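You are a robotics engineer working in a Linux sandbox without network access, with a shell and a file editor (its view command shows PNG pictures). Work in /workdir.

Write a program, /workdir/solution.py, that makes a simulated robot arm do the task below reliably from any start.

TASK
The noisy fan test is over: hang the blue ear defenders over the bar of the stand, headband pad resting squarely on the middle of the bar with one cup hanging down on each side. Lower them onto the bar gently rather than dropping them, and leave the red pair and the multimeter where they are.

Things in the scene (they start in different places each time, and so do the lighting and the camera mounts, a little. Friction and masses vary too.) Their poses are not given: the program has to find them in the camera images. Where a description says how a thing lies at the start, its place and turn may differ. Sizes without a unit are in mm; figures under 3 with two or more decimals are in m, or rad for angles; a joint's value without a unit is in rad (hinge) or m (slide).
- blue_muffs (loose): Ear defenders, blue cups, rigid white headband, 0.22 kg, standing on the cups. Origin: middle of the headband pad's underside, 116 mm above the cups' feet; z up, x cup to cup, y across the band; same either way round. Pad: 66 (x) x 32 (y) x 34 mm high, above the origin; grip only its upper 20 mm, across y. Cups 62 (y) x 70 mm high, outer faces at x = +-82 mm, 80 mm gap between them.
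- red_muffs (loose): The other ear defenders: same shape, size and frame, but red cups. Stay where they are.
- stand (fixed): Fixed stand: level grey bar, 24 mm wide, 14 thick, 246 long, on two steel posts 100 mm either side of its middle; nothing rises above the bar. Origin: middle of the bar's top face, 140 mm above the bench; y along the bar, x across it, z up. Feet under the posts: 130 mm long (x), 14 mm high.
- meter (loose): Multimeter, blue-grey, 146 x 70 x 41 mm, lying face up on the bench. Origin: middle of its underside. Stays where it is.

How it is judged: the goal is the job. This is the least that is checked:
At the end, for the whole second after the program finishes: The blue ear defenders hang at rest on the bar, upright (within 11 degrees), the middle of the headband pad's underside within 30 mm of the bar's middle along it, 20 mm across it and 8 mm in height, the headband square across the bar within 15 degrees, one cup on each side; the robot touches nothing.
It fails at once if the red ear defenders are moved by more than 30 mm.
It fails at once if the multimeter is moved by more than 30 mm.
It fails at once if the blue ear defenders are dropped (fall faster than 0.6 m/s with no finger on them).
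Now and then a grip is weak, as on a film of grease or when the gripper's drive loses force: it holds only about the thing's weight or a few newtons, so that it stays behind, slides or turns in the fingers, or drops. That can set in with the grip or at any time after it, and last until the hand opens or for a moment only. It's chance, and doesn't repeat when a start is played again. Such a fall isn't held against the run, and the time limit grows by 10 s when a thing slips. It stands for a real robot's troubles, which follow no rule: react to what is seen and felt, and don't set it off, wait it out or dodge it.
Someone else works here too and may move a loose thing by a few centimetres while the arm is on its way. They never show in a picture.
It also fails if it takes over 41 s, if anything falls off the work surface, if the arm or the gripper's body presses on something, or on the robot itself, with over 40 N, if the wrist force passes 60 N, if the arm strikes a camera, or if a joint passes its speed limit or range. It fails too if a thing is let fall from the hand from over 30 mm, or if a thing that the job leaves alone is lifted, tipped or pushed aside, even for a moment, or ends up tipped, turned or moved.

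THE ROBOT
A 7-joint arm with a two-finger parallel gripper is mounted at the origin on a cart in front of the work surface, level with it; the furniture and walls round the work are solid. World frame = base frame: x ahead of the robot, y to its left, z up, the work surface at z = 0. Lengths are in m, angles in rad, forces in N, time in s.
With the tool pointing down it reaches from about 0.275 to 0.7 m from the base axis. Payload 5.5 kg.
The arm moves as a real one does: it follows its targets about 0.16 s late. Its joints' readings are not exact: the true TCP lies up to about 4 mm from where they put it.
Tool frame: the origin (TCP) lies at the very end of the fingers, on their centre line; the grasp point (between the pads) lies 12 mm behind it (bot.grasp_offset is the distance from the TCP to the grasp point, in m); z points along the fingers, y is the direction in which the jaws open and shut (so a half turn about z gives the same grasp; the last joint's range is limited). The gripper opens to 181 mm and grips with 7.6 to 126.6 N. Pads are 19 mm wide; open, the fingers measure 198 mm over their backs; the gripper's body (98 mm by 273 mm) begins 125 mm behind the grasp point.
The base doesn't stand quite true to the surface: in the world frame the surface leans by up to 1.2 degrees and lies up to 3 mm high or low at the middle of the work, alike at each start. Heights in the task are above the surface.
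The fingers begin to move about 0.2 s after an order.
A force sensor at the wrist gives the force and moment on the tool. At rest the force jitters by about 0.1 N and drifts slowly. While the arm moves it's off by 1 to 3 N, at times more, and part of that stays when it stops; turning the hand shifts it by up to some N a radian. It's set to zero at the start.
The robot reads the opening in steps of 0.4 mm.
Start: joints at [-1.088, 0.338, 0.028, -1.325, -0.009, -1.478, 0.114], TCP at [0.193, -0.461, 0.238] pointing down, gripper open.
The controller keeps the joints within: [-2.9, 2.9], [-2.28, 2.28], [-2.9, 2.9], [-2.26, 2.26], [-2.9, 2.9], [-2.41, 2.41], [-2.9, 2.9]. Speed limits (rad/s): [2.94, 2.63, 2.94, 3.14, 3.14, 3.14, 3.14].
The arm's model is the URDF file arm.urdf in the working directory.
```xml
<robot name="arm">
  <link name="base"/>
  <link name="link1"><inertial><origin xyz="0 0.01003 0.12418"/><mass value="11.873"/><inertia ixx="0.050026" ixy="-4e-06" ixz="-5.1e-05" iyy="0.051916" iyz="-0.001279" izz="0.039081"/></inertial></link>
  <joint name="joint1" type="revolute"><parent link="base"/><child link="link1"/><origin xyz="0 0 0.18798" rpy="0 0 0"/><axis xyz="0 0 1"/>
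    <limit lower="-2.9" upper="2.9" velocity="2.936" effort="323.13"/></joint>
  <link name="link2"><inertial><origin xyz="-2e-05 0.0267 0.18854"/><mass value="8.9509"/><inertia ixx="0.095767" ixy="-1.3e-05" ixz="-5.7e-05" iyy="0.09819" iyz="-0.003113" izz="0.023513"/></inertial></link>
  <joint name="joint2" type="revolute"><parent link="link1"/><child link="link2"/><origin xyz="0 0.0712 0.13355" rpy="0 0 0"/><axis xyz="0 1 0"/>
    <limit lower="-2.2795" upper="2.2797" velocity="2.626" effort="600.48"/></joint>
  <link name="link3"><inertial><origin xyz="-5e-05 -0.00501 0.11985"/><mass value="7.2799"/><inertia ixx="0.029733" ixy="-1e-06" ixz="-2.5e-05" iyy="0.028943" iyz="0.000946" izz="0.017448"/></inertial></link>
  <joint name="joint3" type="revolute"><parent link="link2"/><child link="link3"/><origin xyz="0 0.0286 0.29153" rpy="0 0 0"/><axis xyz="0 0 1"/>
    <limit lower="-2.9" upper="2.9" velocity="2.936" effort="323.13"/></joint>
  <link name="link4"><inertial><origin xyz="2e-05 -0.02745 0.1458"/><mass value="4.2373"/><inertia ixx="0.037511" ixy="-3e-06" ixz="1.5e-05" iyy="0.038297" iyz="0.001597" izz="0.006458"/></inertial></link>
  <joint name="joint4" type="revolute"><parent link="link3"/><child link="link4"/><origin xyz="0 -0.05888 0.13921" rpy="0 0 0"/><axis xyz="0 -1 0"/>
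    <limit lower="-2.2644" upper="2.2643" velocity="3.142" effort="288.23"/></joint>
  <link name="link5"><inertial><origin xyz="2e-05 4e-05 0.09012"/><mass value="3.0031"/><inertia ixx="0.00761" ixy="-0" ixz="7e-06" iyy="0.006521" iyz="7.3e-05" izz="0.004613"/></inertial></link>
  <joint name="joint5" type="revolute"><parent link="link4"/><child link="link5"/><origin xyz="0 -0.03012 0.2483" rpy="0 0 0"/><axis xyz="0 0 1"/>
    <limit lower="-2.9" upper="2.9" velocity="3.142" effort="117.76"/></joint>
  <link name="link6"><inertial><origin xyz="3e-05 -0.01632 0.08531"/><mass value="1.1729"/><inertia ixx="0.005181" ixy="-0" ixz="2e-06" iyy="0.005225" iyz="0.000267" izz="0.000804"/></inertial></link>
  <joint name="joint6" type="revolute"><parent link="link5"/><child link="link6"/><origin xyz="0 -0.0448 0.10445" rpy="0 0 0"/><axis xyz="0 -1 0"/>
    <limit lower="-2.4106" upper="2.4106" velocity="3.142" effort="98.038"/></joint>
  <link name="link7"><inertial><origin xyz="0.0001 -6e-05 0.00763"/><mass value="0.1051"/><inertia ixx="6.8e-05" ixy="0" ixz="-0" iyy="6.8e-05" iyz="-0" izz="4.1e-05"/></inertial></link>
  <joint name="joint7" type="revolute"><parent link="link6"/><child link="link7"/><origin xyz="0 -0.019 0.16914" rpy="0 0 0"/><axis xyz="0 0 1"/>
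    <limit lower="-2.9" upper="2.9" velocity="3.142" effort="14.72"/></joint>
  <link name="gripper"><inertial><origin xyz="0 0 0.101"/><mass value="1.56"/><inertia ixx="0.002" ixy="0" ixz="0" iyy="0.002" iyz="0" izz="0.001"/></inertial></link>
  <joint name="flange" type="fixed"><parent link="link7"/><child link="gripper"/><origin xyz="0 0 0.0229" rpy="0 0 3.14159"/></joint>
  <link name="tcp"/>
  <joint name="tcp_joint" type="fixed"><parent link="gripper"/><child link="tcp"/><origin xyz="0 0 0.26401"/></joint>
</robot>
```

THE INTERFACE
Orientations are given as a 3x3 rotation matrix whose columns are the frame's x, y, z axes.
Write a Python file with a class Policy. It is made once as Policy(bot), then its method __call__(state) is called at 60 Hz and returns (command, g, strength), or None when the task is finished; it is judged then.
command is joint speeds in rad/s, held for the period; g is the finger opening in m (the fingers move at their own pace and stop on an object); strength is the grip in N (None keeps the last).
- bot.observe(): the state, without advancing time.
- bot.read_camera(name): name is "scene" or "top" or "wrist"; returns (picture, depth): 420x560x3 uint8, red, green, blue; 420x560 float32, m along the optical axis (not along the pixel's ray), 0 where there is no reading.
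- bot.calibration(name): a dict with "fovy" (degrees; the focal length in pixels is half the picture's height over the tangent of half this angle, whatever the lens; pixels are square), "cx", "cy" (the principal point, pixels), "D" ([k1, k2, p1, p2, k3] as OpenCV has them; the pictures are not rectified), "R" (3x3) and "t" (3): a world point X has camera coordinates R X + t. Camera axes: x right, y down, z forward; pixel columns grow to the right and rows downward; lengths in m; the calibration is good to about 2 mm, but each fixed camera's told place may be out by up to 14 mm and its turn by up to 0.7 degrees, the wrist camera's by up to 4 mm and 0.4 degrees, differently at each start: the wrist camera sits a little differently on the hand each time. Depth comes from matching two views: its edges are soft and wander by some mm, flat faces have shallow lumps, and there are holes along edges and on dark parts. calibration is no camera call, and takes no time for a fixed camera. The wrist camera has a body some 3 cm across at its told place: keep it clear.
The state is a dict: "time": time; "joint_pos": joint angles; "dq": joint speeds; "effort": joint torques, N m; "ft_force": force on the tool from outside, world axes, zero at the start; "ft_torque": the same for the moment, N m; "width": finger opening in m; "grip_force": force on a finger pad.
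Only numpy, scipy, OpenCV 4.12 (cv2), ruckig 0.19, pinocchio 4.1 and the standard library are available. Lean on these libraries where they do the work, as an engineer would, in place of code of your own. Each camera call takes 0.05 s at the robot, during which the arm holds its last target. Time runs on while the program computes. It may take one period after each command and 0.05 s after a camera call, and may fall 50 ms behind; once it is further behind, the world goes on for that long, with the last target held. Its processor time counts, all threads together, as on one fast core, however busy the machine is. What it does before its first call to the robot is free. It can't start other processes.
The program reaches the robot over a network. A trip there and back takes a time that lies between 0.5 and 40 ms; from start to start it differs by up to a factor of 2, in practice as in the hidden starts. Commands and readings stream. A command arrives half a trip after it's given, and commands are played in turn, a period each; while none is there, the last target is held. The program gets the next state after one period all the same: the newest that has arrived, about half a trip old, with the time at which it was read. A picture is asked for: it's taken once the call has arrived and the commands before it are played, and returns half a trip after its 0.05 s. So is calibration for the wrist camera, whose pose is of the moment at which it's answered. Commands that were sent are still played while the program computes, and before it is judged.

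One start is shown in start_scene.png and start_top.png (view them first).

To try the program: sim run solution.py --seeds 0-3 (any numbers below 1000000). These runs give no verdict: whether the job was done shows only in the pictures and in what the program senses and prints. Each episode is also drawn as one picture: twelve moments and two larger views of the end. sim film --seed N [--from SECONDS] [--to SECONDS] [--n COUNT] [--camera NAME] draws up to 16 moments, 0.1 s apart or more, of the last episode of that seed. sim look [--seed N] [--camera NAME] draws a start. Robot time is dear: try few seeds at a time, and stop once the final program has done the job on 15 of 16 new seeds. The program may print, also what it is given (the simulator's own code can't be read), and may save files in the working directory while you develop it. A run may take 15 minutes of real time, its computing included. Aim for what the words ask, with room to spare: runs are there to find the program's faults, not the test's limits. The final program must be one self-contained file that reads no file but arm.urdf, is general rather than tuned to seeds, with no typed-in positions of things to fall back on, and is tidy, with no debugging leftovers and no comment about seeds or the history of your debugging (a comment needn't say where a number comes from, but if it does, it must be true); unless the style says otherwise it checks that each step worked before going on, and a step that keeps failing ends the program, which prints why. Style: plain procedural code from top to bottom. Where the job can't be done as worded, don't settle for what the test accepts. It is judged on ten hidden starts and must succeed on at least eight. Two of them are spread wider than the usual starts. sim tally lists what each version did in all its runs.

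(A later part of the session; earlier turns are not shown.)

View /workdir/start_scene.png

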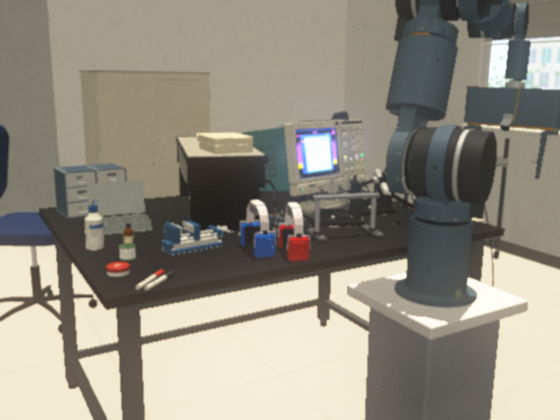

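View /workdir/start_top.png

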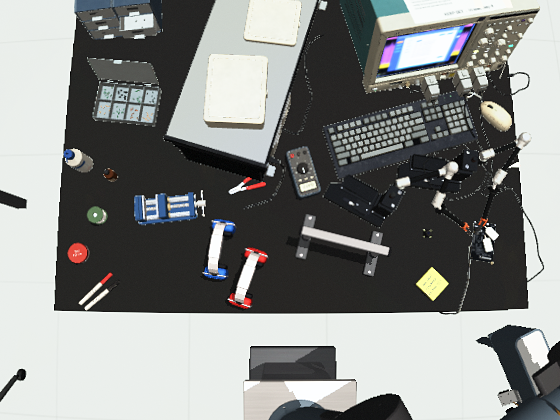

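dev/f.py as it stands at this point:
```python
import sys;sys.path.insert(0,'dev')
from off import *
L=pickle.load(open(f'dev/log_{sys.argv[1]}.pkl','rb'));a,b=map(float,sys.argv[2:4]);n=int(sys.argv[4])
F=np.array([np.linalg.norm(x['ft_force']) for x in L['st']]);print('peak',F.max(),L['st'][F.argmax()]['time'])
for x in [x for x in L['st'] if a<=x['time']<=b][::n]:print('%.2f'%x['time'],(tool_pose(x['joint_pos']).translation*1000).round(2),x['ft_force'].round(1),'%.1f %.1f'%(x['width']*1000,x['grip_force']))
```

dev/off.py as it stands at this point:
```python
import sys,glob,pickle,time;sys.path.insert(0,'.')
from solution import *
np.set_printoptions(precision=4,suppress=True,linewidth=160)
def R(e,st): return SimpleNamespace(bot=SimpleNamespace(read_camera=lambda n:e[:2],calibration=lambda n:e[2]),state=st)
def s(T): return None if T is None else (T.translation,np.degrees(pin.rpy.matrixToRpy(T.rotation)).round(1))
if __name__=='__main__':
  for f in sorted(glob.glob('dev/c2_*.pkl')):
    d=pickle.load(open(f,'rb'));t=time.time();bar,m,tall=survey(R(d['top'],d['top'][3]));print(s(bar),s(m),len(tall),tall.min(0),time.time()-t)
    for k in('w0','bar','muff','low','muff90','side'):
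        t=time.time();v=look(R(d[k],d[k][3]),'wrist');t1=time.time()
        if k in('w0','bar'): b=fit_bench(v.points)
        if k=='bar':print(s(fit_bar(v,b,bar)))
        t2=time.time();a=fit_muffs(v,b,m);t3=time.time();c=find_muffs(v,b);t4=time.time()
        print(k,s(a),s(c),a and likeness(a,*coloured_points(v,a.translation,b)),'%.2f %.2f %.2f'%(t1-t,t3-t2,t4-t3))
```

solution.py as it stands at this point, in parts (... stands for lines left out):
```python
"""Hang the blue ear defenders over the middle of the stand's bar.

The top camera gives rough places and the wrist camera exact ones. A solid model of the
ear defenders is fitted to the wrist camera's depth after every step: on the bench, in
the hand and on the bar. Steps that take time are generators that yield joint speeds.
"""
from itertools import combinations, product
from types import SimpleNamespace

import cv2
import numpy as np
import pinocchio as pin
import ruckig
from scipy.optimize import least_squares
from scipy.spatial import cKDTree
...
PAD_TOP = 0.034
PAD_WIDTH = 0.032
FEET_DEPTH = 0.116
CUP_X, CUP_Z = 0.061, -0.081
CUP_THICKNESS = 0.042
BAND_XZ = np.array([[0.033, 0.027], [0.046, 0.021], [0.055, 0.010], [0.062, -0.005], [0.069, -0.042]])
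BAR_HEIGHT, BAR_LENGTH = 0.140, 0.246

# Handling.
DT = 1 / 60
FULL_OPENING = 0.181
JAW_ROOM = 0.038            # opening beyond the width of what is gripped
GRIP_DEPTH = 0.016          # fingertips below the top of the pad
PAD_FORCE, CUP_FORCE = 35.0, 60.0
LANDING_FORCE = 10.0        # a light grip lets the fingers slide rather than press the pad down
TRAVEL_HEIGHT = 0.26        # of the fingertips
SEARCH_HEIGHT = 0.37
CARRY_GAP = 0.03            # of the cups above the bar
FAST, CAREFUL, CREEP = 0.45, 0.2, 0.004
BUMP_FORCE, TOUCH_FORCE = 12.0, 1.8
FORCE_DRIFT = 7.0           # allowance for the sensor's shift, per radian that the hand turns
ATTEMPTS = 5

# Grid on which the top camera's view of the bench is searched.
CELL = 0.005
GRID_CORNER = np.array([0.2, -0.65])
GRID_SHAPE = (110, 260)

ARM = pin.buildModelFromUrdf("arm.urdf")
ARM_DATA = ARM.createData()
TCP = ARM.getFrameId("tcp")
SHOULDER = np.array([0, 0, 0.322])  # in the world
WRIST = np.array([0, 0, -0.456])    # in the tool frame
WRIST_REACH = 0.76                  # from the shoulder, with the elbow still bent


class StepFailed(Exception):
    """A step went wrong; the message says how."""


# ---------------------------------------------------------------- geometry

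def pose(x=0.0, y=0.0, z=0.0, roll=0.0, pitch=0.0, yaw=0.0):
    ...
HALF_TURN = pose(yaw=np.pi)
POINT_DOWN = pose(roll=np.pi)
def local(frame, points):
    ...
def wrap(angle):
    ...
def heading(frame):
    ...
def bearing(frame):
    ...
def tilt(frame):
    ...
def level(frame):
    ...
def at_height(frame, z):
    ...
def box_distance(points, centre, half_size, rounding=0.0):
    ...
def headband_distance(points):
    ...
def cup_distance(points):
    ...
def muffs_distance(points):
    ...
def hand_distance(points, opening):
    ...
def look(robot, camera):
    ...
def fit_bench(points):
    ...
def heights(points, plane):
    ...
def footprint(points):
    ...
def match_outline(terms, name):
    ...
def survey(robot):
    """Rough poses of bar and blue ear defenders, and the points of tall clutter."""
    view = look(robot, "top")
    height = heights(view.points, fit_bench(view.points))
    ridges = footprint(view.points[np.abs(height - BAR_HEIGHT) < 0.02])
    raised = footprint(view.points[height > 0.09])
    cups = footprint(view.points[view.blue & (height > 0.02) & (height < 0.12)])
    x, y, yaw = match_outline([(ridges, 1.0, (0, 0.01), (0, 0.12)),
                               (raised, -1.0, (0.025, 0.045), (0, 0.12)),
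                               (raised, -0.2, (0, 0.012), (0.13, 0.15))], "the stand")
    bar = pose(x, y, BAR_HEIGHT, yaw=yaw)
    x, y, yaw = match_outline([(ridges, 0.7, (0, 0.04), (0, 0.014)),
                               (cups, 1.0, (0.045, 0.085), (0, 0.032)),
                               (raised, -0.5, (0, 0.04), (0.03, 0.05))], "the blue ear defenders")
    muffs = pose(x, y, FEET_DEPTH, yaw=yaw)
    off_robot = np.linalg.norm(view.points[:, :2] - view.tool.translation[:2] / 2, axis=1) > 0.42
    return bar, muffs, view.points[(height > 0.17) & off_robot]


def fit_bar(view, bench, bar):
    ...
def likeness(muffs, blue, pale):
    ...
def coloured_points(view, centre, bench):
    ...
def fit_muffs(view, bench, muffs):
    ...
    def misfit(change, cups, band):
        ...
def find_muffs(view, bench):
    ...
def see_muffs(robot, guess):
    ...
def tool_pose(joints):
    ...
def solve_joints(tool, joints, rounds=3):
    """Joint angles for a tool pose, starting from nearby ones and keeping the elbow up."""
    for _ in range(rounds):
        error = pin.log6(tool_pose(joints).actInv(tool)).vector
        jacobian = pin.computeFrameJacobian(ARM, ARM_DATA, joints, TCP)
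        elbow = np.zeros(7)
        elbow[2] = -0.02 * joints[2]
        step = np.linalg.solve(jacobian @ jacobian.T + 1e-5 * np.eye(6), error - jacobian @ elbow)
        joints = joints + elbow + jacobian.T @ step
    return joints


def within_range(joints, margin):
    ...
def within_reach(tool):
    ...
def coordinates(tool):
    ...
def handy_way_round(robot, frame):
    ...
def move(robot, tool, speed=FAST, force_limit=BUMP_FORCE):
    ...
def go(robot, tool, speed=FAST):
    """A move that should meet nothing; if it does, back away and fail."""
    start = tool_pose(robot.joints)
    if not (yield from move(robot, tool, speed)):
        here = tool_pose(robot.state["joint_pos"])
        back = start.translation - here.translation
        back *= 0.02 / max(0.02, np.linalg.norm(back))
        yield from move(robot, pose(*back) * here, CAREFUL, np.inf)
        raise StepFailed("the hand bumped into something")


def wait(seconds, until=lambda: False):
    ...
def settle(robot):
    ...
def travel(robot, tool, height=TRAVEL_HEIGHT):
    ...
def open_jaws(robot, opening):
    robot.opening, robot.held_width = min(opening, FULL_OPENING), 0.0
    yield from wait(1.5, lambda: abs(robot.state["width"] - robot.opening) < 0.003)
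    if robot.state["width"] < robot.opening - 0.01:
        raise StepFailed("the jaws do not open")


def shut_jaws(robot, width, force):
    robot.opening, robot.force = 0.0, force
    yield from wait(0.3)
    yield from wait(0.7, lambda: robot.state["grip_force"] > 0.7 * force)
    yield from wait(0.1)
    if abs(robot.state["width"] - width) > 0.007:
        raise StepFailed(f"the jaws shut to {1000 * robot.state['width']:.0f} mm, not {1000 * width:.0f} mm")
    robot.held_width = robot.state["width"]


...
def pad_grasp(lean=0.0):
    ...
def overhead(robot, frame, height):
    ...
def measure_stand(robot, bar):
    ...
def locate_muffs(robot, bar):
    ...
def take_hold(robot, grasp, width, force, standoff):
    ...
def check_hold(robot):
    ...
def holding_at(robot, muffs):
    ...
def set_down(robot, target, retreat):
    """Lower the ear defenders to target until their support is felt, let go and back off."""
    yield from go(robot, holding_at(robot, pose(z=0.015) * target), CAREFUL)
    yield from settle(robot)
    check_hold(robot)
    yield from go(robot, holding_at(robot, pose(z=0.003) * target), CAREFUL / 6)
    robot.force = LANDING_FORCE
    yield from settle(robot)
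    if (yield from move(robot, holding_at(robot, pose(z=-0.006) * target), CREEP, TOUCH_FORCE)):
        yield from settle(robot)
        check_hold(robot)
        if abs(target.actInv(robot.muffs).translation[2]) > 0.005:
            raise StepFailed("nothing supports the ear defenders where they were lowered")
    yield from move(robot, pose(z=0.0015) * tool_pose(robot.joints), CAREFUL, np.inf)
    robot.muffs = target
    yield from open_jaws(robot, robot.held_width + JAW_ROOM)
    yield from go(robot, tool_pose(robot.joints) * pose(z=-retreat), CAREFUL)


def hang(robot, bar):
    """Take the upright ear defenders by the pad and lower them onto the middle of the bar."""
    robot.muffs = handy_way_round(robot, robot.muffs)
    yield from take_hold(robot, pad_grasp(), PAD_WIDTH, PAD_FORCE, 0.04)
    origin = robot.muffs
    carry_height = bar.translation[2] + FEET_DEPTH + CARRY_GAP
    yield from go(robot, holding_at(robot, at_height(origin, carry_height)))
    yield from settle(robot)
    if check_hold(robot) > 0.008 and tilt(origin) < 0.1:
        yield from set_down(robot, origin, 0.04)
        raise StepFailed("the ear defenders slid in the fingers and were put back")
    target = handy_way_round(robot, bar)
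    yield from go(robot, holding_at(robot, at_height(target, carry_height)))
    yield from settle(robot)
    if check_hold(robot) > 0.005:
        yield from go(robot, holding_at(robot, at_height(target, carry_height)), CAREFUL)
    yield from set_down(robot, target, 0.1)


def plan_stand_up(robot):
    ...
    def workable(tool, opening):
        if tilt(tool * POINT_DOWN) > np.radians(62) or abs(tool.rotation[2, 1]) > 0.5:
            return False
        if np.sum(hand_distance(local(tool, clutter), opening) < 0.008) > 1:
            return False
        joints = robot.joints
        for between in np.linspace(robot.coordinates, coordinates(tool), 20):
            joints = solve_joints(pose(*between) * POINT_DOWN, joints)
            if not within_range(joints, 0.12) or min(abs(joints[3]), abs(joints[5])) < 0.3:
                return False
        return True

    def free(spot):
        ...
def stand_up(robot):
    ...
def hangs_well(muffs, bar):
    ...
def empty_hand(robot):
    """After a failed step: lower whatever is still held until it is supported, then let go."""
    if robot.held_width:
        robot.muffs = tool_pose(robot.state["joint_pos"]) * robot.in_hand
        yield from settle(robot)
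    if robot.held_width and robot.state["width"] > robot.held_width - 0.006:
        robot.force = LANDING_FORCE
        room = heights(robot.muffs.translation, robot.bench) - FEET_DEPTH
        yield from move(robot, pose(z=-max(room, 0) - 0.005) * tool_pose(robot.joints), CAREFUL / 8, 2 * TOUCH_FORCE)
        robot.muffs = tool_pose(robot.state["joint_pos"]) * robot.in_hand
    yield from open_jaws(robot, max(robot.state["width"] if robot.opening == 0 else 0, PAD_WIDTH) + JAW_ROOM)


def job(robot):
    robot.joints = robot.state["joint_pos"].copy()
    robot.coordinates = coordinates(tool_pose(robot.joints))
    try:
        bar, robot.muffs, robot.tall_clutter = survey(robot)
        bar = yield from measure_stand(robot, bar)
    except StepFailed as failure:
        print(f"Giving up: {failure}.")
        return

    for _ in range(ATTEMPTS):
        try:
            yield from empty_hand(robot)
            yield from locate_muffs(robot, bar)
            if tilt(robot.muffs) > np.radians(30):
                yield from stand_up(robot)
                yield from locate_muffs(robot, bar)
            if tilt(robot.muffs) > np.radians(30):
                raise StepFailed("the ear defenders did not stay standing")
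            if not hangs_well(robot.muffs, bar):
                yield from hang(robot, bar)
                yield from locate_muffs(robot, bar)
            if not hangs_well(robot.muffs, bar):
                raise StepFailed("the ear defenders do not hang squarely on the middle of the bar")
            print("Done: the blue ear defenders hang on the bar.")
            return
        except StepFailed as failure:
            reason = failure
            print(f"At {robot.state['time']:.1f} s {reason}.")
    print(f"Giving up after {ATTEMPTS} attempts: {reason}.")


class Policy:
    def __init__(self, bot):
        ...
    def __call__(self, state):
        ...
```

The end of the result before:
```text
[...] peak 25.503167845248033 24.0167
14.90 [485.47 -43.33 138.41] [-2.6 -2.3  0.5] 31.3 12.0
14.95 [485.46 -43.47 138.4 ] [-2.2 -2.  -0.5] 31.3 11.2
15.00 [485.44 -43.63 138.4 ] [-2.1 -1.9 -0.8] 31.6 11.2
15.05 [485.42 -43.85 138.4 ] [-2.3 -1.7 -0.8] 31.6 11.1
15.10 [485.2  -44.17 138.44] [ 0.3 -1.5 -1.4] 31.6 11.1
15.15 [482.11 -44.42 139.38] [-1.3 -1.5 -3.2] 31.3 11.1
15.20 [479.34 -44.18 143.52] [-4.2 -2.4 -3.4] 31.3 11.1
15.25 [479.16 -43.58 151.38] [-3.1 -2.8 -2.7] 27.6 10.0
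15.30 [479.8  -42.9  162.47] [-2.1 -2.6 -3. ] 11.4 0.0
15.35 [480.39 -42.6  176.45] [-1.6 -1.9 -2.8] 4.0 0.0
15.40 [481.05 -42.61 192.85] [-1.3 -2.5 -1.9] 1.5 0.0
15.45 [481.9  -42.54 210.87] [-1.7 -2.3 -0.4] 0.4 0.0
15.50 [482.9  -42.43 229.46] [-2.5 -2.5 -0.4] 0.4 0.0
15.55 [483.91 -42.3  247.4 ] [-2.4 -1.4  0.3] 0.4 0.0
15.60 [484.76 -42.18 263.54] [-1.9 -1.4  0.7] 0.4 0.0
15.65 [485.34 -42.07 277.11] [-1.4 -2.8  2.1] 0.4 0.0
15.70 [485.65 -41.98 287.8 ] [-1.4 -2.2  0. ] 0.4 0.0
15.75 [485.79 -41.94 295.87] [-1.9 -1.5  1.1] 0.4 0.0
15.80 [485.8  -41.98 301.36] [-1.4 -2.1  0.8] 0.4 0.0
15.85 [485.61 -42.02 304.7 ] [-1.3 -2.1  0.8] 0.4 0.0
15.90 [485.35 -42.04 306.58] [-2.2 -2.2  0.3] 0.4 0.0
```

```bash
cd /workdir; python3 dev/f.py 67257 20.6 25.8 4; python3 dev/f.py 67257 29.5 30.9 4; sim film --seed 5 --from 20.8 --to 22.2 --n 8 --camera wrist
```

```text
peak 25.503167845248033 24.0167
20.60 [482.47 -45.8  139.06] [-3.5 13.  14.2] 69.9 7.4
20.67 [482.62 -45.65 138.83] [-3.2  8.3 10. ] 69.9 5.2
20.73 [482.64 -45.78 138.61] [-1.7 -2.8 -0. ] 67.3 0.0
20.80 [482.53 -46.11 138.44] [-1.8 -1.8  0.1] 56.7 0.0
20.87 [482.44 -46.39 138.41] [-1.6 -2.   0.3] 42.7 0.0
20.93 [482.42 -46.51 138.4 ] [-1.7 -2.2  0.2] 30.9 35.3
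21.00 [482.42 -46.54 138.41] [-1.9 -1.5  0. ] 30.9 35.0
21.20 [482.42 -46.53 138.41] [-1.7 -1.7 -0. ] 30.9 35.0
21.27 [482.45 -46.45 138.4 ] [-2.3 -2.6  3. ] 30.9 35.0
21.33 [482.55 -46.25 138.37] [-5.4 -4.  13.6] 30.9 35.0
21.40 [481.94 -45.99 138.32] [ 2.8 -2.8  4.7] 30.9 35.0
21.47 [477.63 -45.46 140.54] [-2.4 -2.  -5.1] 30.9 35.0
21.53 [476.49 -44.76 148.73] [-2.8 -1.8 -3.6] 30.9 35.0
21.60 [478.09 -44.1  160.64] [-2.  -1.8 -1.1] 30.9 35.0
21.67 [479.67 -44.19 172.92] [-1.8 -1.8 -0.7] 30.9 35.0
21.73 [480.86 -44.27 182.57] [-1.6 -1.7 -0.3] 30.9 35.0
21.80 [481.36 -44.62 188.58] [-1.  -1.5 -0.3] 30.9 35.0
21.87 [481.52 -45.03 191.55] [-1.3 -1.9 -1.2] 30.9 35.0
21.93 [481.64 -45.18 192.26] [-1.1 -1.7 -1.8] 30.9 35.0
22.00 [481.97 -45.18 192.24] [-4.2 -2.2 -1.8] 30.9 35.0
22.07 [485.78 -45.09 190.5 ] [-0.5 -1.8  0.2] 30.9 35.0
22.13 [486.5  -45.05 184.15] [-1.1 -0.9 -1.2] 30.9 35.0
22.20 [484.26 -45.15 175.76] [-1.  -1.5 -2.5] 30.9 35.0
22.27 [482.18 -45.86 169.3 ] [-2.  -1.6 -2.3] 30.9 35.0
22.33 [481.57 -46.67 166.15] [-2.  -1.7 -2.5] 30.9 35.0
22.40 [481.97 -46.95 165.33] [-1.6 -2.6 -1.6] 30.9 35.0
22.47 [482.36 -46.26 165.2 ] [-1.5 -1.7 -1.7] 30.9 35.0
22.53 [482.38 -45.73 165.04] [-1.9 -2.  -1.8] 31.3 10.0
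22.60 [482.28 -45.39 164.84] [-1.8 -1.9 -1.4] 31.6 10.0
22.67 [482.37 -45.2  164.43] [-1.7 -1.5 -1.5] 31.6 10.0
22.73 [482.44 -45.07 163.62] [-1.7 -1.8 -1.4] 31.6 10.0
22.80 [482.41 -45.01 162.5 ] [-1.8 -1.8 -1.6] 31.6 10.0
22.87 [482.3  -44.99 160.94] [-1.8 -2.  -1.7] 31.6 10.0
22.93 [482.19 -44.97 159.08] [-2.  -1.8 -1.8] 31.6 10.0
23.00 [482.07 -44.94 157.14] [-1.6 -1.7 -2.1] 31.6 10.0
23.07 [481.99 -44.92 155.27] [-1.5 -1.9 -2.3] 31.6 10.0
23.13 [481.96 -44.92 153.51] [-2.1 -1.9 -1.9] 31.6 10.0
23.20 [481.97 -44.92 151.83] [-1.9 -1.8 -1.7] 31.6 10.0
23.27 [481.99 -44.92 150.18] [-2.2 -1.8 -1.7] 31.6 10.0
23.33 [481.99 -44.9  148.53] [-2.  -1.6 -1.6] 31.6 10.0
23.40 [482.   -44.9  146.88] [-1.7 -2.1 -1.3] 31.6 10.0
23.47 [482.  -44.9 145.2] [-1.5 -1.6 -1.5] 31.6 10.0
23.53 [481.99 -44.9  143.53] [-1.9 -1.5 -1.9] 31.6 10.0
23.60 [481.99 -44.91 141.86] [-2.4 -2.1 -1.8] 31.6 10.0
23.67 [481.99 -44.89 140.18] [-2.2 -2.  -2.3] 31.6 10.0
23.73 [481.98 -44.9  138.51] [-2.4 -2.  -2.1] 31.6 10.0
23.80 [482.18 -45.01 137.36] [-4.7 -4.7 21.7] 31.6 10.0
23.87 [482.64 -45.03 136.26] [-3.7 -6.3 22.5] 31.6 10.0
23.93 [482.78 -45.04 135.18] [-3.3 -7.6 21.3] 31.6 10.0
24.00 [482.76 -45.03 134.54] [-2.8 -7.1 22. ] 31.6 10.0
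24.07 [482.75 -45.04 134.31] [-3.3 -7.4 22.9] 31.6 10.0
24.13 [482.44 -44.87 133.69] [-2.  -1.8 -0.8] 39.0 0.0
24.20 [481.93 -44.9  133.2 ] [-2.  -1.9  0.3] 51.9 0.0
24.27 [481.82 -44.91 133.02] [-1.8 -2.2  0.2] 64.4 0.0
24.33 [481.8  -44.9  132.98] [-1.7 -2.   0.3] 68.8 0.0
24.40 [481.82 -44.89 132.99] [-1.2 -0.9 -0. ] 69.6 0.5
24.47 [481.83 -44.86 132.98] [-0.4  0.2 -0. ] 69.9 1.2
24.53 [481.18 -44.84 133.02] [ 4.2  1.5 -0.8] 69.9 2.2
24.60 [477.85 -44.59 135.36] [  3.1   6.5 -10.2] 69.9 4.4
24.67 [475.26 -44.71 143.72] [-1.2 -0.6 -3. ] 69.9 0.0
24.73 [474.73 -44.65 158.22] [-1.7 -2.1 -2.7] 69.9 0.0
24.80 [475.93 -44.06 177.03] [-1.5 -1.9 -1.2] 69.9 0.0
24.87 [477.47 -43.18 197.43] [-1.1 -2.6  0.5] 69.9 0.0
24.93 [478.93 -42.39 216.47] [-2.  -1.2  1.8] 69.9 0.0
25.00 [479.97 -42.46 231.78] [-1.9 -2.   2.1] 69.9 0.0
25.07 [480.45 -42.45 242.06] [-1.3 -1.4  1.5] 69.9 0.0
25.13 [480.33 -42.62 247.67] [-1.6 -2.1  1.7] 69.9 0.0
25.20 [480.18 -43.26 250.47] [-1.3 -2.2  0.5] 69.9 0.0
25.27 [480.49 -43.39 251.44] [-0.6 -1.8  0.9] 69.9 0.0
25.33 [480.82 -43.39 251.4 ] [-3.2 -1.9  0.8] 69.9 0.0
25.40 [484.19 -43.51 249.2 ] [-0.9 -1.5  2.1] 69.9 0.0
25.47 [484.36 -44.41 243.17] [-0.6 -1.8  0.3] 69.9 0.0
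25.53 [482.22 -45.58 236.08] [-2.2 -2.  -0.5] 69.9 0.0
25.60 [480.66 -45.4  230.41] [-2.1 -2.  -1.1] 69.9 0.0
25.67 [480.48 -44.65 227.25] [-1.2 -1.8 -0.4] 69.9 0.0
25.73 [480.73 -43.99 226.12] [-1.8 -1.6  0.2] 69.9 0.0
25.80 [480.49 -43.81 225.99] [-0.3 -2.1 -0.6] 69.9 0.0
peak 25.503167845248033 24.0167
29.51 [481.84 -44.74 138.41] [-2.1 -4.2  8.6] 30.9 35.0
29.68 [481.93 -44.49 138.41] [-2.4 -5.6 12.8] 30.9 35.0
29.74 [481.92 -44.52 138.39] [-2.8 -5.1 12. ] 30.9 35.0
29.81 [481.89 -44.65 138.37] [-5.  -4.5 13.3] 30.9 35.0
29.88 [481.33 -44.42 138.37] [ 0.5 -2.5  0.5] 30.9 35.0
29.94 [476.86 -43.94 140.75] [-2.9 -2.1 -4.7] 30.9 35.0
30.01 [475.41 -43.29 149.8 ] [-1.9 -1.7 -4.2] 30.9 35.0
30.07 [476.46 -42.67 164.53] [-2.1 -1.4 -3. ] 30.9 35.0
30.14 [477.74 -42.08 182.67] [-1.9 -2.  -2.5] 30.9 35.0
30.21 [479.09 -41.68 201.61] [-1.9 -1.1 -0.5] 30.9 35.0
30.27 [480.42 -41.84 218.61] [-1.3 -1.9  0.6] 30.9 35.0
30.34 [481.3  -41.82 231.4 ] [-1.8 -1.5  0.6] 30.9 35.0
30.41 [481.56 -41.89 239.2 ] [-2.  -1.4 -0.2] 30.9 35.0
30.48 [481.22 -42.44 243.13] [-2.  -1.8 -0.9] 30.9 35.0
30.54 [481.18 -42.76 244.85] [-1.6 -1.6 -1.1] 30.9 35.0
30.61 [481.33 -42.78 245.05] [-1.2 -1.9 -1.8] 30.9 35.0
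30.68 [483.34 -42.9  244.53] [-1.6 -1.   0.2] 30.9 35.0
30.74 [485.65 -43.69 240.36] [ 0.  -1.3 -0.3] 30.9 35.0
30.81 [484.2  -44.83 233.19] [-1.3 -1.7 -0.9] 30.9 35.0
picture: /workdir/pics/part_0_5.png
```

```bash
cd /workdir; python3 - <<'E'
s=open('solution.py').read()
def rep(a,b):
    global s
    assert s.count(a)==1,a
    s=s.replace(a,b)
rep("JAW_ROOM = 0.038 ","JAW_ROOM = 0.032 ")
rep("BUMP_FORCE, TOUCH_FORCE = 12.0, 1.8\n","BUMP_FORCE, TOUCH_FORCE = 12.0, 1.8\nSNAG_FORCE = 30.0           # when rising: the arm dips as it starts and presses on what it holds\n")
rep("CARRY_GAP = 0.03            # of the cups above the bar\n","CARRY_GAP = 0.03            # of the cups above the bar\nLANDING_GAP = 0.025         # over GRIP_DEPTH, so that empty fingers stop short of a fallen pad\n")
rep("pose(z=0.015) * target","pose(z=LANDING_GAP) * target")
rep("""    if not (yield from move(robot, tool, speed)):
""","""    rising = tool.translation[2] > start.translation[2] + 0.02
    if not (yield from move(robot, tool, speed, SNAG_FORCE if rising else BUMP_FORCE)):
""")
rep('''starting from nearby ones and keeping the elbow up."""''','''from nearby ones; keeps the elbow up and shuns the limits."""''')
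rep("""        elbow = np.zeros(7)
        elbow[2] = -0.02 * joints[2]
""","""        posture = -0.05 * np.sign(joints) * np.maximum(np.abs(joints) - ARM.upperPositionLimit + 0.35, 0)
        posture[2] = -0.02 * joints[2]
""")
rep("jacobian @ elbow","jacobian @ posture");rep("joints + elbow +","joints + posture +")
rep("not within_range(joints, 0.12) or","not within_range(joints, JOINT_MARGINS) or")
rep("""elbow still bent
""","""elbow still bent
JOINT_MARGINS = np.array([0.2, 0.2, 0.2, 0.15, 0.4, 0.15, 0.4])  # left by planned slanting grasps
""")
rep("""    yield from wait(0.7, lambda: robot.state["grip_force"] > 0.7 * force)
    yield from wait(0.1)
""","""    yield from wait(0.7, lambda: robot.state["grip_force"] > 1.0)
    yield from wait(0.12)
""")
rep("""    robot.held_width = robot.state["width"]
""","""    if not grip_is_firm(robot):
        raise StepFailed(f"the jaws grip with only {robot.state['grip_force']:.0f} N")
    robot.held_width = robot.state["width"]
""")
rep("def shut_jaws(",'''def grip_is_firm(robot):
    return robot.state["grip_force"] > 0.6 * robot.force


def shut_jaws(''')
rep("""    if check_hold(robot) > 0.008 and tilt(origin) < 0.1:""","""    if (check_hold(robot) > 0.008 or not grip_is_firm(robot)) and tilt(origin) < 0.1:""")
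rep("the ear defenders slid in the fingers and were put back","the grip gave way, so the ear defenders were put back")
rep("""    off_robot = np.linalg.norm(view.points[:, :2] - view.tool.translation[:2] / 2, axis=1) > 0.42
""","""    mid_arm = view.tool.translation[:2] / 2
    off_robot = np.linalg.norm(view.points[:, :2] - mid_arm, axis=1) > 0.42
""")
rep("""    yield from open_jaws(robot, max(robot.state["width"] if robot.opening == 0 else 0, PAD_WIDTH) + JAW_ROOM)
""","""    if robot.opening == 0:
        yield from open_jaws(robot, max(robot.state["width"], PAD_WIDTH) + JAW_ROOM)
""")
rep("""attempts: {reason}.")
""","""attempts: {reason}.")
    with suppress(StepFailed):
        yield from empty_hand(robot)
""")
rep("from itertools","from contextlib import suppress\nfrom itertools")
open('solution.py','w').write(s)
E
cat > dev/q.py <<'E'
import sys;sys.path.insert(0,'dev')
from off import *
for f in sorted(glob.glob('dev/log_*.pkl')):
    V=pickle.load(open(f,'rb'))['views'];RR=lambda v:R((*v['im'],v['c']),v['st'])
    b=fit_bench(look(RR(V[1]),'wrist').points);o=[]
    for g in (1,.7):
      o=[]
      for v in V[2:9]:
        w=look(R(((v['im'][0]*g).astype('u1'),v['im'][1],v['c']),v['st']),'wrist');m=fit_muffs(w,b,pin.SE3(v['guess'])) or find_muffs(w,b)
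        o.append(m and round(float(likeness(m,*coloured_points(w,m.translation,b))),2))
      print(f,g,o)
E
OMP_NUM_THREADS=1 python3 dev/q.py
(cat solution.py dev/log_tail.py dev/drop_tail.py; echo "WINDOW=(1.85,2.1)") > dev/drop.py; sim run dev/drop.py --seeds 2-5 | cut -c1-150
```

```text
dev/log_27542.pkl 1 [0.97, 0.96, 0.94, 0.93, 0.94, 0.93, 0.93]
dev/log_27542.pkl 0.7 [0.97, 0.96, 0.94, 0.93, 0.94, 0.93, 0.93]
dev/log_37184.pkl 1 [0.99, 0.97, 0.85, 0.85, 0.9, 0.91, 0.9]
dev/log_37184.pkl 0.7 [0.99, 0.96, 0.85, 0.85, 0.91, 0.92, 0.9]
dev/log_56666.pkl 1 [0.97, 0.97, 0.83, 0.85, 0.85, 0.86, 0.95]
dev/log_56666.pkl 0.7 [0.96, 0.97, 0.82, 0.85, 0.85, 0.86, 0.95]
dev/log_58110.pkl 1 [0.96, 0.96, 0.92, 0.96, 0.93, 0.91, 0.98]
dev/log_58110.pkl 0.7 [0.96, 0.96, 0.92, 0.96, 0.93, 0.91, 0.98]
dev/log_67257.pkl 1 [0.96, 0.95, 0.76, 0.74, 0.96, 0.96, 0.75]
dev/log_67257.pkl 0.7 [0.97, 0.94, 0.76, 0.74, 0.97, 0.96, 0.75]
dev/log_70123.pkl 1 [0.94, 0.98, 0.98, 0.98, 0.97, 0.96, 0.95]
dev/log_70123.pkl 0.7 [0.97, 0.98, 0.98, 0.98, 0.97, 0.96, 0.95]
dev/log_71731.pkl 1 [1.0, 0.99, 0.89, 0.98, 0.88, 0.9, 0.95]
dev/log_71731.pkl 0.7 [1.0, 0.99, 0.89, 0.98, 0.98, 0.9, 0.95]
dev/log_71897.pkl 1 [0.96, 0.97, 0.76, 0.87, 0.98, 0.98, 1.0]
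dev/log_71897.pkl 0.7 [0.96, 0.97, 0.76, 0.87, 0.98, 0.98, 1.0]
dev/log_72301.pkl 1 [1.0, 0.97, 0.94, 0.97, 0.98, 0.95, 0.96]
dev/log_72301.pkl 0.7 [0.99, 0.95, 0.94, 0.97, 0.98, 0.96, 0.96]
dev/log_77419.pkl 1 [0.97, 0.96, 0.97, 0.97, 0.92, 0.95, 0.94]
dev/log_77419.pkl 0.7 [0.97, 0.96, 0.97, 0.98, 0.93, 0.96, 0.95]
seed 2: ran (27.67 s, 1.72 s of it while the program computed)
  peaks (forces smoothed over 0.04 s; joint_speed as a share of its limit): {'wrist_N': 7.84, 'joint_speed': 0.45}; upsets: ['blue_muffs was moved 19 
  printed:
      4.0 see [497.8 326.7 120.9] [ -1.1   0.2 -18.5] | tool [   5.7  -10.3 -139.2] [-1.   0.3 -0.5]
      5.5 see [498.  325.7 120.5] [ -1.4   0.7 -18.6] | tool [ -0.3  -1.7 -59.9] [-0.4  0.6 -0.1]
      6.9 see [498.5 327.  120.7] [ -1.5   0.9 -18.3] | tool [ -0.1   1.2 -17.7] [-0.2  0.2  0.3]
      INJECT at 9.0
      8.3 see [497.7 327.8 290.6] [ -1.4   0.7 -17.6] | tool [ -1.    1.7 -17.1] [-0.2 -0.   0.9]
    At 9.9 s the ear defenders slipped out of the fingers.
      12.0 see [672.9 230.2  60.6] [ 90.8 -22.6  84. ] | tool [ 246.8  324.4 -309.9] [ 90.9 -22.6  83.9]
      13.7 see [672.3 230.9  62. ] [ 90.3 -23.3  84.7] | tool [  -9.7  -18.7 -311.2] [101.2 -18.1  80.8]
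    At 13.7 s the ear defenders have fallen where the hand cannot safely stand them up.
      15.8 see [677.1 230.9  63.2] [ 89.7 -23.1  86.1] | tool [ -10.2   19.  -196.2] [ 97.  -20.   -1.2]
      17.8 see [672.5 229.6  61.7] [ 89.4 -23.7  85.1] | tool [ -15.1  -26.3 -310.4] [100.8 -18.1  80.8]
    At 17.8 s the ear defenders have fallen where the hand cannot safely stand them up.
      19.9 see [677.4 229.8  62.3] [ 90.1 -22.8  85.2] | tool [  -9.    20.1 -197.6] [ 97.4 -19.6  -2.5]
      22.0 see [671.9 230.7  62.5] [ 89.2 -23.5  86.2] | tool [ -15.7  -23.7 -309.1] [100.7 -18.1  81.9]
    At 22.0 s the ear defenders have fallen where the hand cannot safely stand them up.
      24.1 see [678.  231.   62.8] [ 89.8 -22.7  86. ] | tool [  -8.6   18.9 -197.3] [ 97.2 -19.6  -2.7]
      26.1 see [672.8 230.3  62.3] [ 89.7 -23.5  85.2] | tool [ -15.5  -25.2 -309.2] [101.1 -17.9  81. ]
    At 26.1 s the ear defenders have fallen where the hand cannot safely stand them up.
    Giving up after 5 attempts: the ear defenders have fallen where the hand cannot safely stand them up.
       /workdir/dev/log_77419.pkl
seed 3: ran (40.31 s, 3.02 s of it while the program computed)
  peaks (forces smoothed over 0.04 s; joint_speed as a share of its limit): {'wrist_N': 6.03, 'joint_speed': 0.79}; upsets: ['blue_muffs was moved 25 
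  printed:
      4.2 see [484.2 338.9 124.1] [ 0.3 -0.  81.7] | tool [  32.1   18.2 -135.9] [ 0.4 -0.1  3.9]
      5.9 see [484.3 339.  123.6] [-0.1  0.4 81.2] | tool [ -0.4   1.  -60. ] [-0.4  0.5 -0.6]
      7.2 see [482.7 339.3 124.2] [-1.   0.5 81.1] | tool [  0.1   2.  -17.5] [-0.9  0.1 -0. ]
      INJECT at 9.3
      8.7 see [483.2 338.6 294. ] [-0.8  0.8 80.7] | tool [  0.4   2.5 -16.9] [-0.5  0.4 -0.3]
    At 10.2 s the ear defenders slipped out of the fingers.
      12.2 see [484.6 364.3  39.8] [-89.3   0.   94.6] | tool [  37.6  404.9 -330.1] [-89.2   0.   94.5]
      14.2 see [485.9 365.9  39.8] [-89.2  -0.3  92.6] | tool [  49.3    3.1 -332.4] [-89.   -0.3  92.7]
      17.0 see None | tool None
    At 17.0 s the ear defenders are not under the hand.
      20.2 see [486.8 363.6  39.4] [-89.   -0.1  94.1] | tool [-2.200e+00 -1.000e-01 -2.217e+02] [-88.9  -0.1   1.6]
      22.3 see [486.6 362.5  40. ] [-89.1   0.1  96.1] | tool [  51.5   -2.5 -328.6] [-89.2   0.   95.8]
      25.1 see None | tool None
    At 25.1 s the ear defenders are not under the hand.
      28.3 see [486.7 363.7  39.4] [-88.9  -0.   94. ] | tool [   1.3    0.5 -221.6] [-88.9   0.   -2. ]
      30.5 see [486.4 363.4  39.9] [-89.3  -0.1  95.6] | tool [  51.4   -1.9 -328.7] [-89.4  -0.1  95.4]
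      33.3 see None | tool None
    At 33.3 s the ear defenders are not under the hand.
      36.5 see [485.9 363.2  39.4] [-89.1   0.3  94.5] | tool [ 2.000e-01  1.400e+00 -2.216e+02] [-89.    0.3  -1. ]
      38.7 see [486.4 363.   39.7] [-89.3  -0.2  96.7] | tool [  52.3   -1.9 -328.7] [-89.4  -0.3  96.4]
    At 38.7 s the ear defenders have fallen where the hand cannot safely stand them up.
    Giving up after 5 attempts: the ear defenders have fallen where the hand cannot safely stand them up.
       /workdir/dev/log_56666.pkl
seed 4: ran (41.59 s, 1.98 s of it while the program computed)
  peaks (forces smoothed over 0.04 s; joint_speed as a share of its limit): {'wrist_N': 8.7, 'joint_speed': 0.8}
  printed:
      4.0 see [488.7 351.9 117.7] [ -1.    0.6 -29.3] | tool [  15.1    0.7 -142.4] [-1.   0.7  0.7]
      5.6 see [488.1 351.  117.6] [ -1.    0.8 -28.7] | tool [ -1.7  -1.7 -60.3] [-0.1  0.3  0.7]
      7.0 see [489.6 352.5 118.6] [ -2.5   1.1 -29.2] | tool [  1.    1.6 -16.9] [-1.5  0.3 -0.5]
      INJECT at 8.9
      8.5 see [490.1 352.  287.4] [ -2.4   1.3 -29. ] | tool [  0.9   1.8 -16.5] [-1.5  0.5 -0.3]
    At 9.8 s the ear defenders slipped out of the fingers.
      11.8 see [488.3 372.6  31.9] [-90.4   0.5 -55.4] | tool [  59.   342.5 -338.4] [-90.5   0.5 -55.4]
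      13.6 see [487.6 369.4  32.7] [-90.1   0.2 -54.2] | tool [  43.2   -6.3 -338.3] [-91.3   0.2 -54.1]
      16.4 see [491.  371.6  33.4] [-90.3   0.4 -54.8] | tool [ 69.7  62.  -26.8] [-68.1   1.2 -90.3]
      17.9 see [491.1 371.6  33.2] [-90.4   0.2 -54.4] | tool [71.8 61.3 46.9] [-61.8  -0.3 -89.6]
      21.4 see [487.2 369.6 346.6] [-0.000e+00  1.000e-01 -1.441e+02] | tool [71.8 61.4 47. ] [-61.8  -0.2 -89.7]
      23.0 see [487.2 369.1 141.9] [-1.00e-01 -2.00e-01 -1.44e+02] | tool [71.5 61.4 47. ] [-61.8  -0.1 -89.6]
      24.1-24.2 move done=False left [0.4 0.2 9.6]
      28.4 see [484.9 372.9 117.8] [   0.6   -1.1 -144.6] | tool [  -0.6    5.4 -144.4] [  0.5  -1.3 179.6]
      29.9 see [485.3 372.2 117.7] [-0.3  0.9 36.3] | tool [ -1.3  -0.6 -59.8] [ 0.3 -0.1  0.9]
      31.2 see [484.1 373.4 119.1] [-1.8  1.1 36.5] | tool [ -0.5   1.4 -16.8] [-1.5  0.2  0.2]
      32.7 see [484.5 373.5 286.7] [-1.2  0.9 36.8] | tool [ -0.1   1.7 -17.1] [-0.9  0.1  0.5]
      34.9 see [ 469.3 -225.5  285.8] [ -0.2  -0.1 -16.9] | tool [ -0.4   1.2 -17. ] [-1.1 -0.   0.2]
      36.3 see [ 470.4 -227.6  167.1] [  0.2   0.1 -16.3] | tool [ -0.6   1.  -17.4] [-0.9  0.3  0.8]
      37.4-38.2 move done=False left [ 0.3 -0.2  6.6]
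      40.1 see [ 469.3 -226.1  140.7] [  0.1   0.9 -16.5] | tool [  -1.2    0.4 -121.3] [0.  1.1 0.3]
      ONBAR [ 0.3 -0.8  0.3] [ 1.000e-01  9.000e-01 -1.797e+02] bar [ 469.4 -227.   140.4] [  0.   -0.  163.2]
    Done: the blue ear defenders hang on the bar.
       /workdir/dev/log_71897.pkl
seed 5: ran (42.38 s, 1.94 s of it while the program computed)
  peaks (forces smoothed over 0.04 s; joint_speed as a share of its limit): {'wrist_N': 7.47, 'joint_speed': 0.74}
  printed:
      3.6 see [524.5  81.6 120.6] [ -1.7   0.1 -68.6] | tool [   5.     3.3 -139. ] [-1.6  0.1 -2.6]
      5.2 see [523.9  82.  120.2] [ -1.8  -0.  -69. ] | tool [ -1.3  -1.5 -60.2] [-0.3 -0.  -0.3]
      6.6 see [524.3  82.9 120.7] [ -1.4   0.2 -68. ] | tool [ -0.3   0.4 -17.5] [0.4 0.1 1.1]
      INJECT at 8.5
      8.0 see [524.6  84.  291.2] [ -1.2   0.3 -68.5] | tool [ -0.3   1.  -16.9] [0.6 0.3 0.5]
    At 9.4 s the ear defenders slipped out of the fingers.
      11.1 see [479.8 -82.   45.4] [-89.3   6.7 -13.2] | tool [  79.8  129.4 -323.4] [-89.3   6.7 -13.2]
      12.4 see [482.4 -80.3  44.1] [-89.6   7.  -15.3] | tool [  50.9    1.5 -328.7] [-89.8   7.3 -15.3]
      15.7 see [484.7 -75.8  41.7] [-89.2   6.8 -16.1] | tool [64.1 60.7 -3.6] [-44.4   0.6 -90.6]
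      16.3 see [484.7 -76.1  42.2] [-89.5   6.  -16.2] | tool [56.  60.8 -4.4] [-45.3  -0.4 -90.7]
      17.8 see [486.7 -77.2  41.8] [-89.8   6.5 -16.1] | tool [57.  59.2 64.2] [-45.3   0.3 -89.5]
      21.6 see [482.8  80.1 346.7] [-0.7  0.1 29.6] | tool [56.8 58.7 63.8] [-45.9   0.4 -89.8]
      23.2 see [482.4  78.9 147.6] [-0.2 -0.5 29.9] | tool [56.7 59.2 64.1] [-46.    0.2 -89.3]
      24.3-25.2 move done=False left [ 0.1 -0.   6.5]
      29.3 see [485.   78.9 121.1] [-1.2  0.2 30. ] | tool [   1.7   -2.5 -139.5] [-1.3  0.4  0.3]
      30.7 see [485.2  79.  120.5] [-0.2  0.5 30.1] | tool [ -1.3   0.1 -60.9] [1.1 0.4 0.1]
      32.1 see [484.9  79.5 120.6] [-0.2  0.7 28.8] | tool [ -0.2   0.9 -17.7] [ 0.   0.3 -1.3]
      33.5 see [485.6  80.3 285.7] [-0.1  0.2 29.9] | tool [  0.9   1.  -23. ] [ 0.1 -0.2 -0.2]
      35.1 see [ 454.2 -208.9  291. ] [-0.  -0.1 -8.4] | tool [  0.6   1.  -22.2] [-0.  -0.3  0.3]
      36.4 see [ 455.3 -210.9  171.5] [-0.5  0.1 -8.9] | tool [  0.1   0.7 -22.9] [-0.4  0.   0.3]
      37.5-39.0 move done=False left [ 0.6 -0.   4.7]
      40.9 see [ 455.3 -209.7  144.7] [-0.6  0.4 -9. ] | tool [   0.2    0.5 -116.1] [-0.6  0.4 -0.1]
      ONBAR [-0.8 -0.6 -0.2] [ -0.6   0.4 180. ] bar [ 454.5 -210.2  144.9] [  0.  -0. 171.]
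    Done: the blue ear defenders hang on the bar.
       /workdir/dev/log_67257.pkl
seed 2 drawn, picture: /workdir/pics/film_28_2.png
seed 3 drawn, picture: /workdir/pics/film_28_3.png
seed 4 drawn, picture: /workdir/pics/film_28_4.png
seed 5 drawn, picture: /workdir/pics/film_28_5.png
4 run
```

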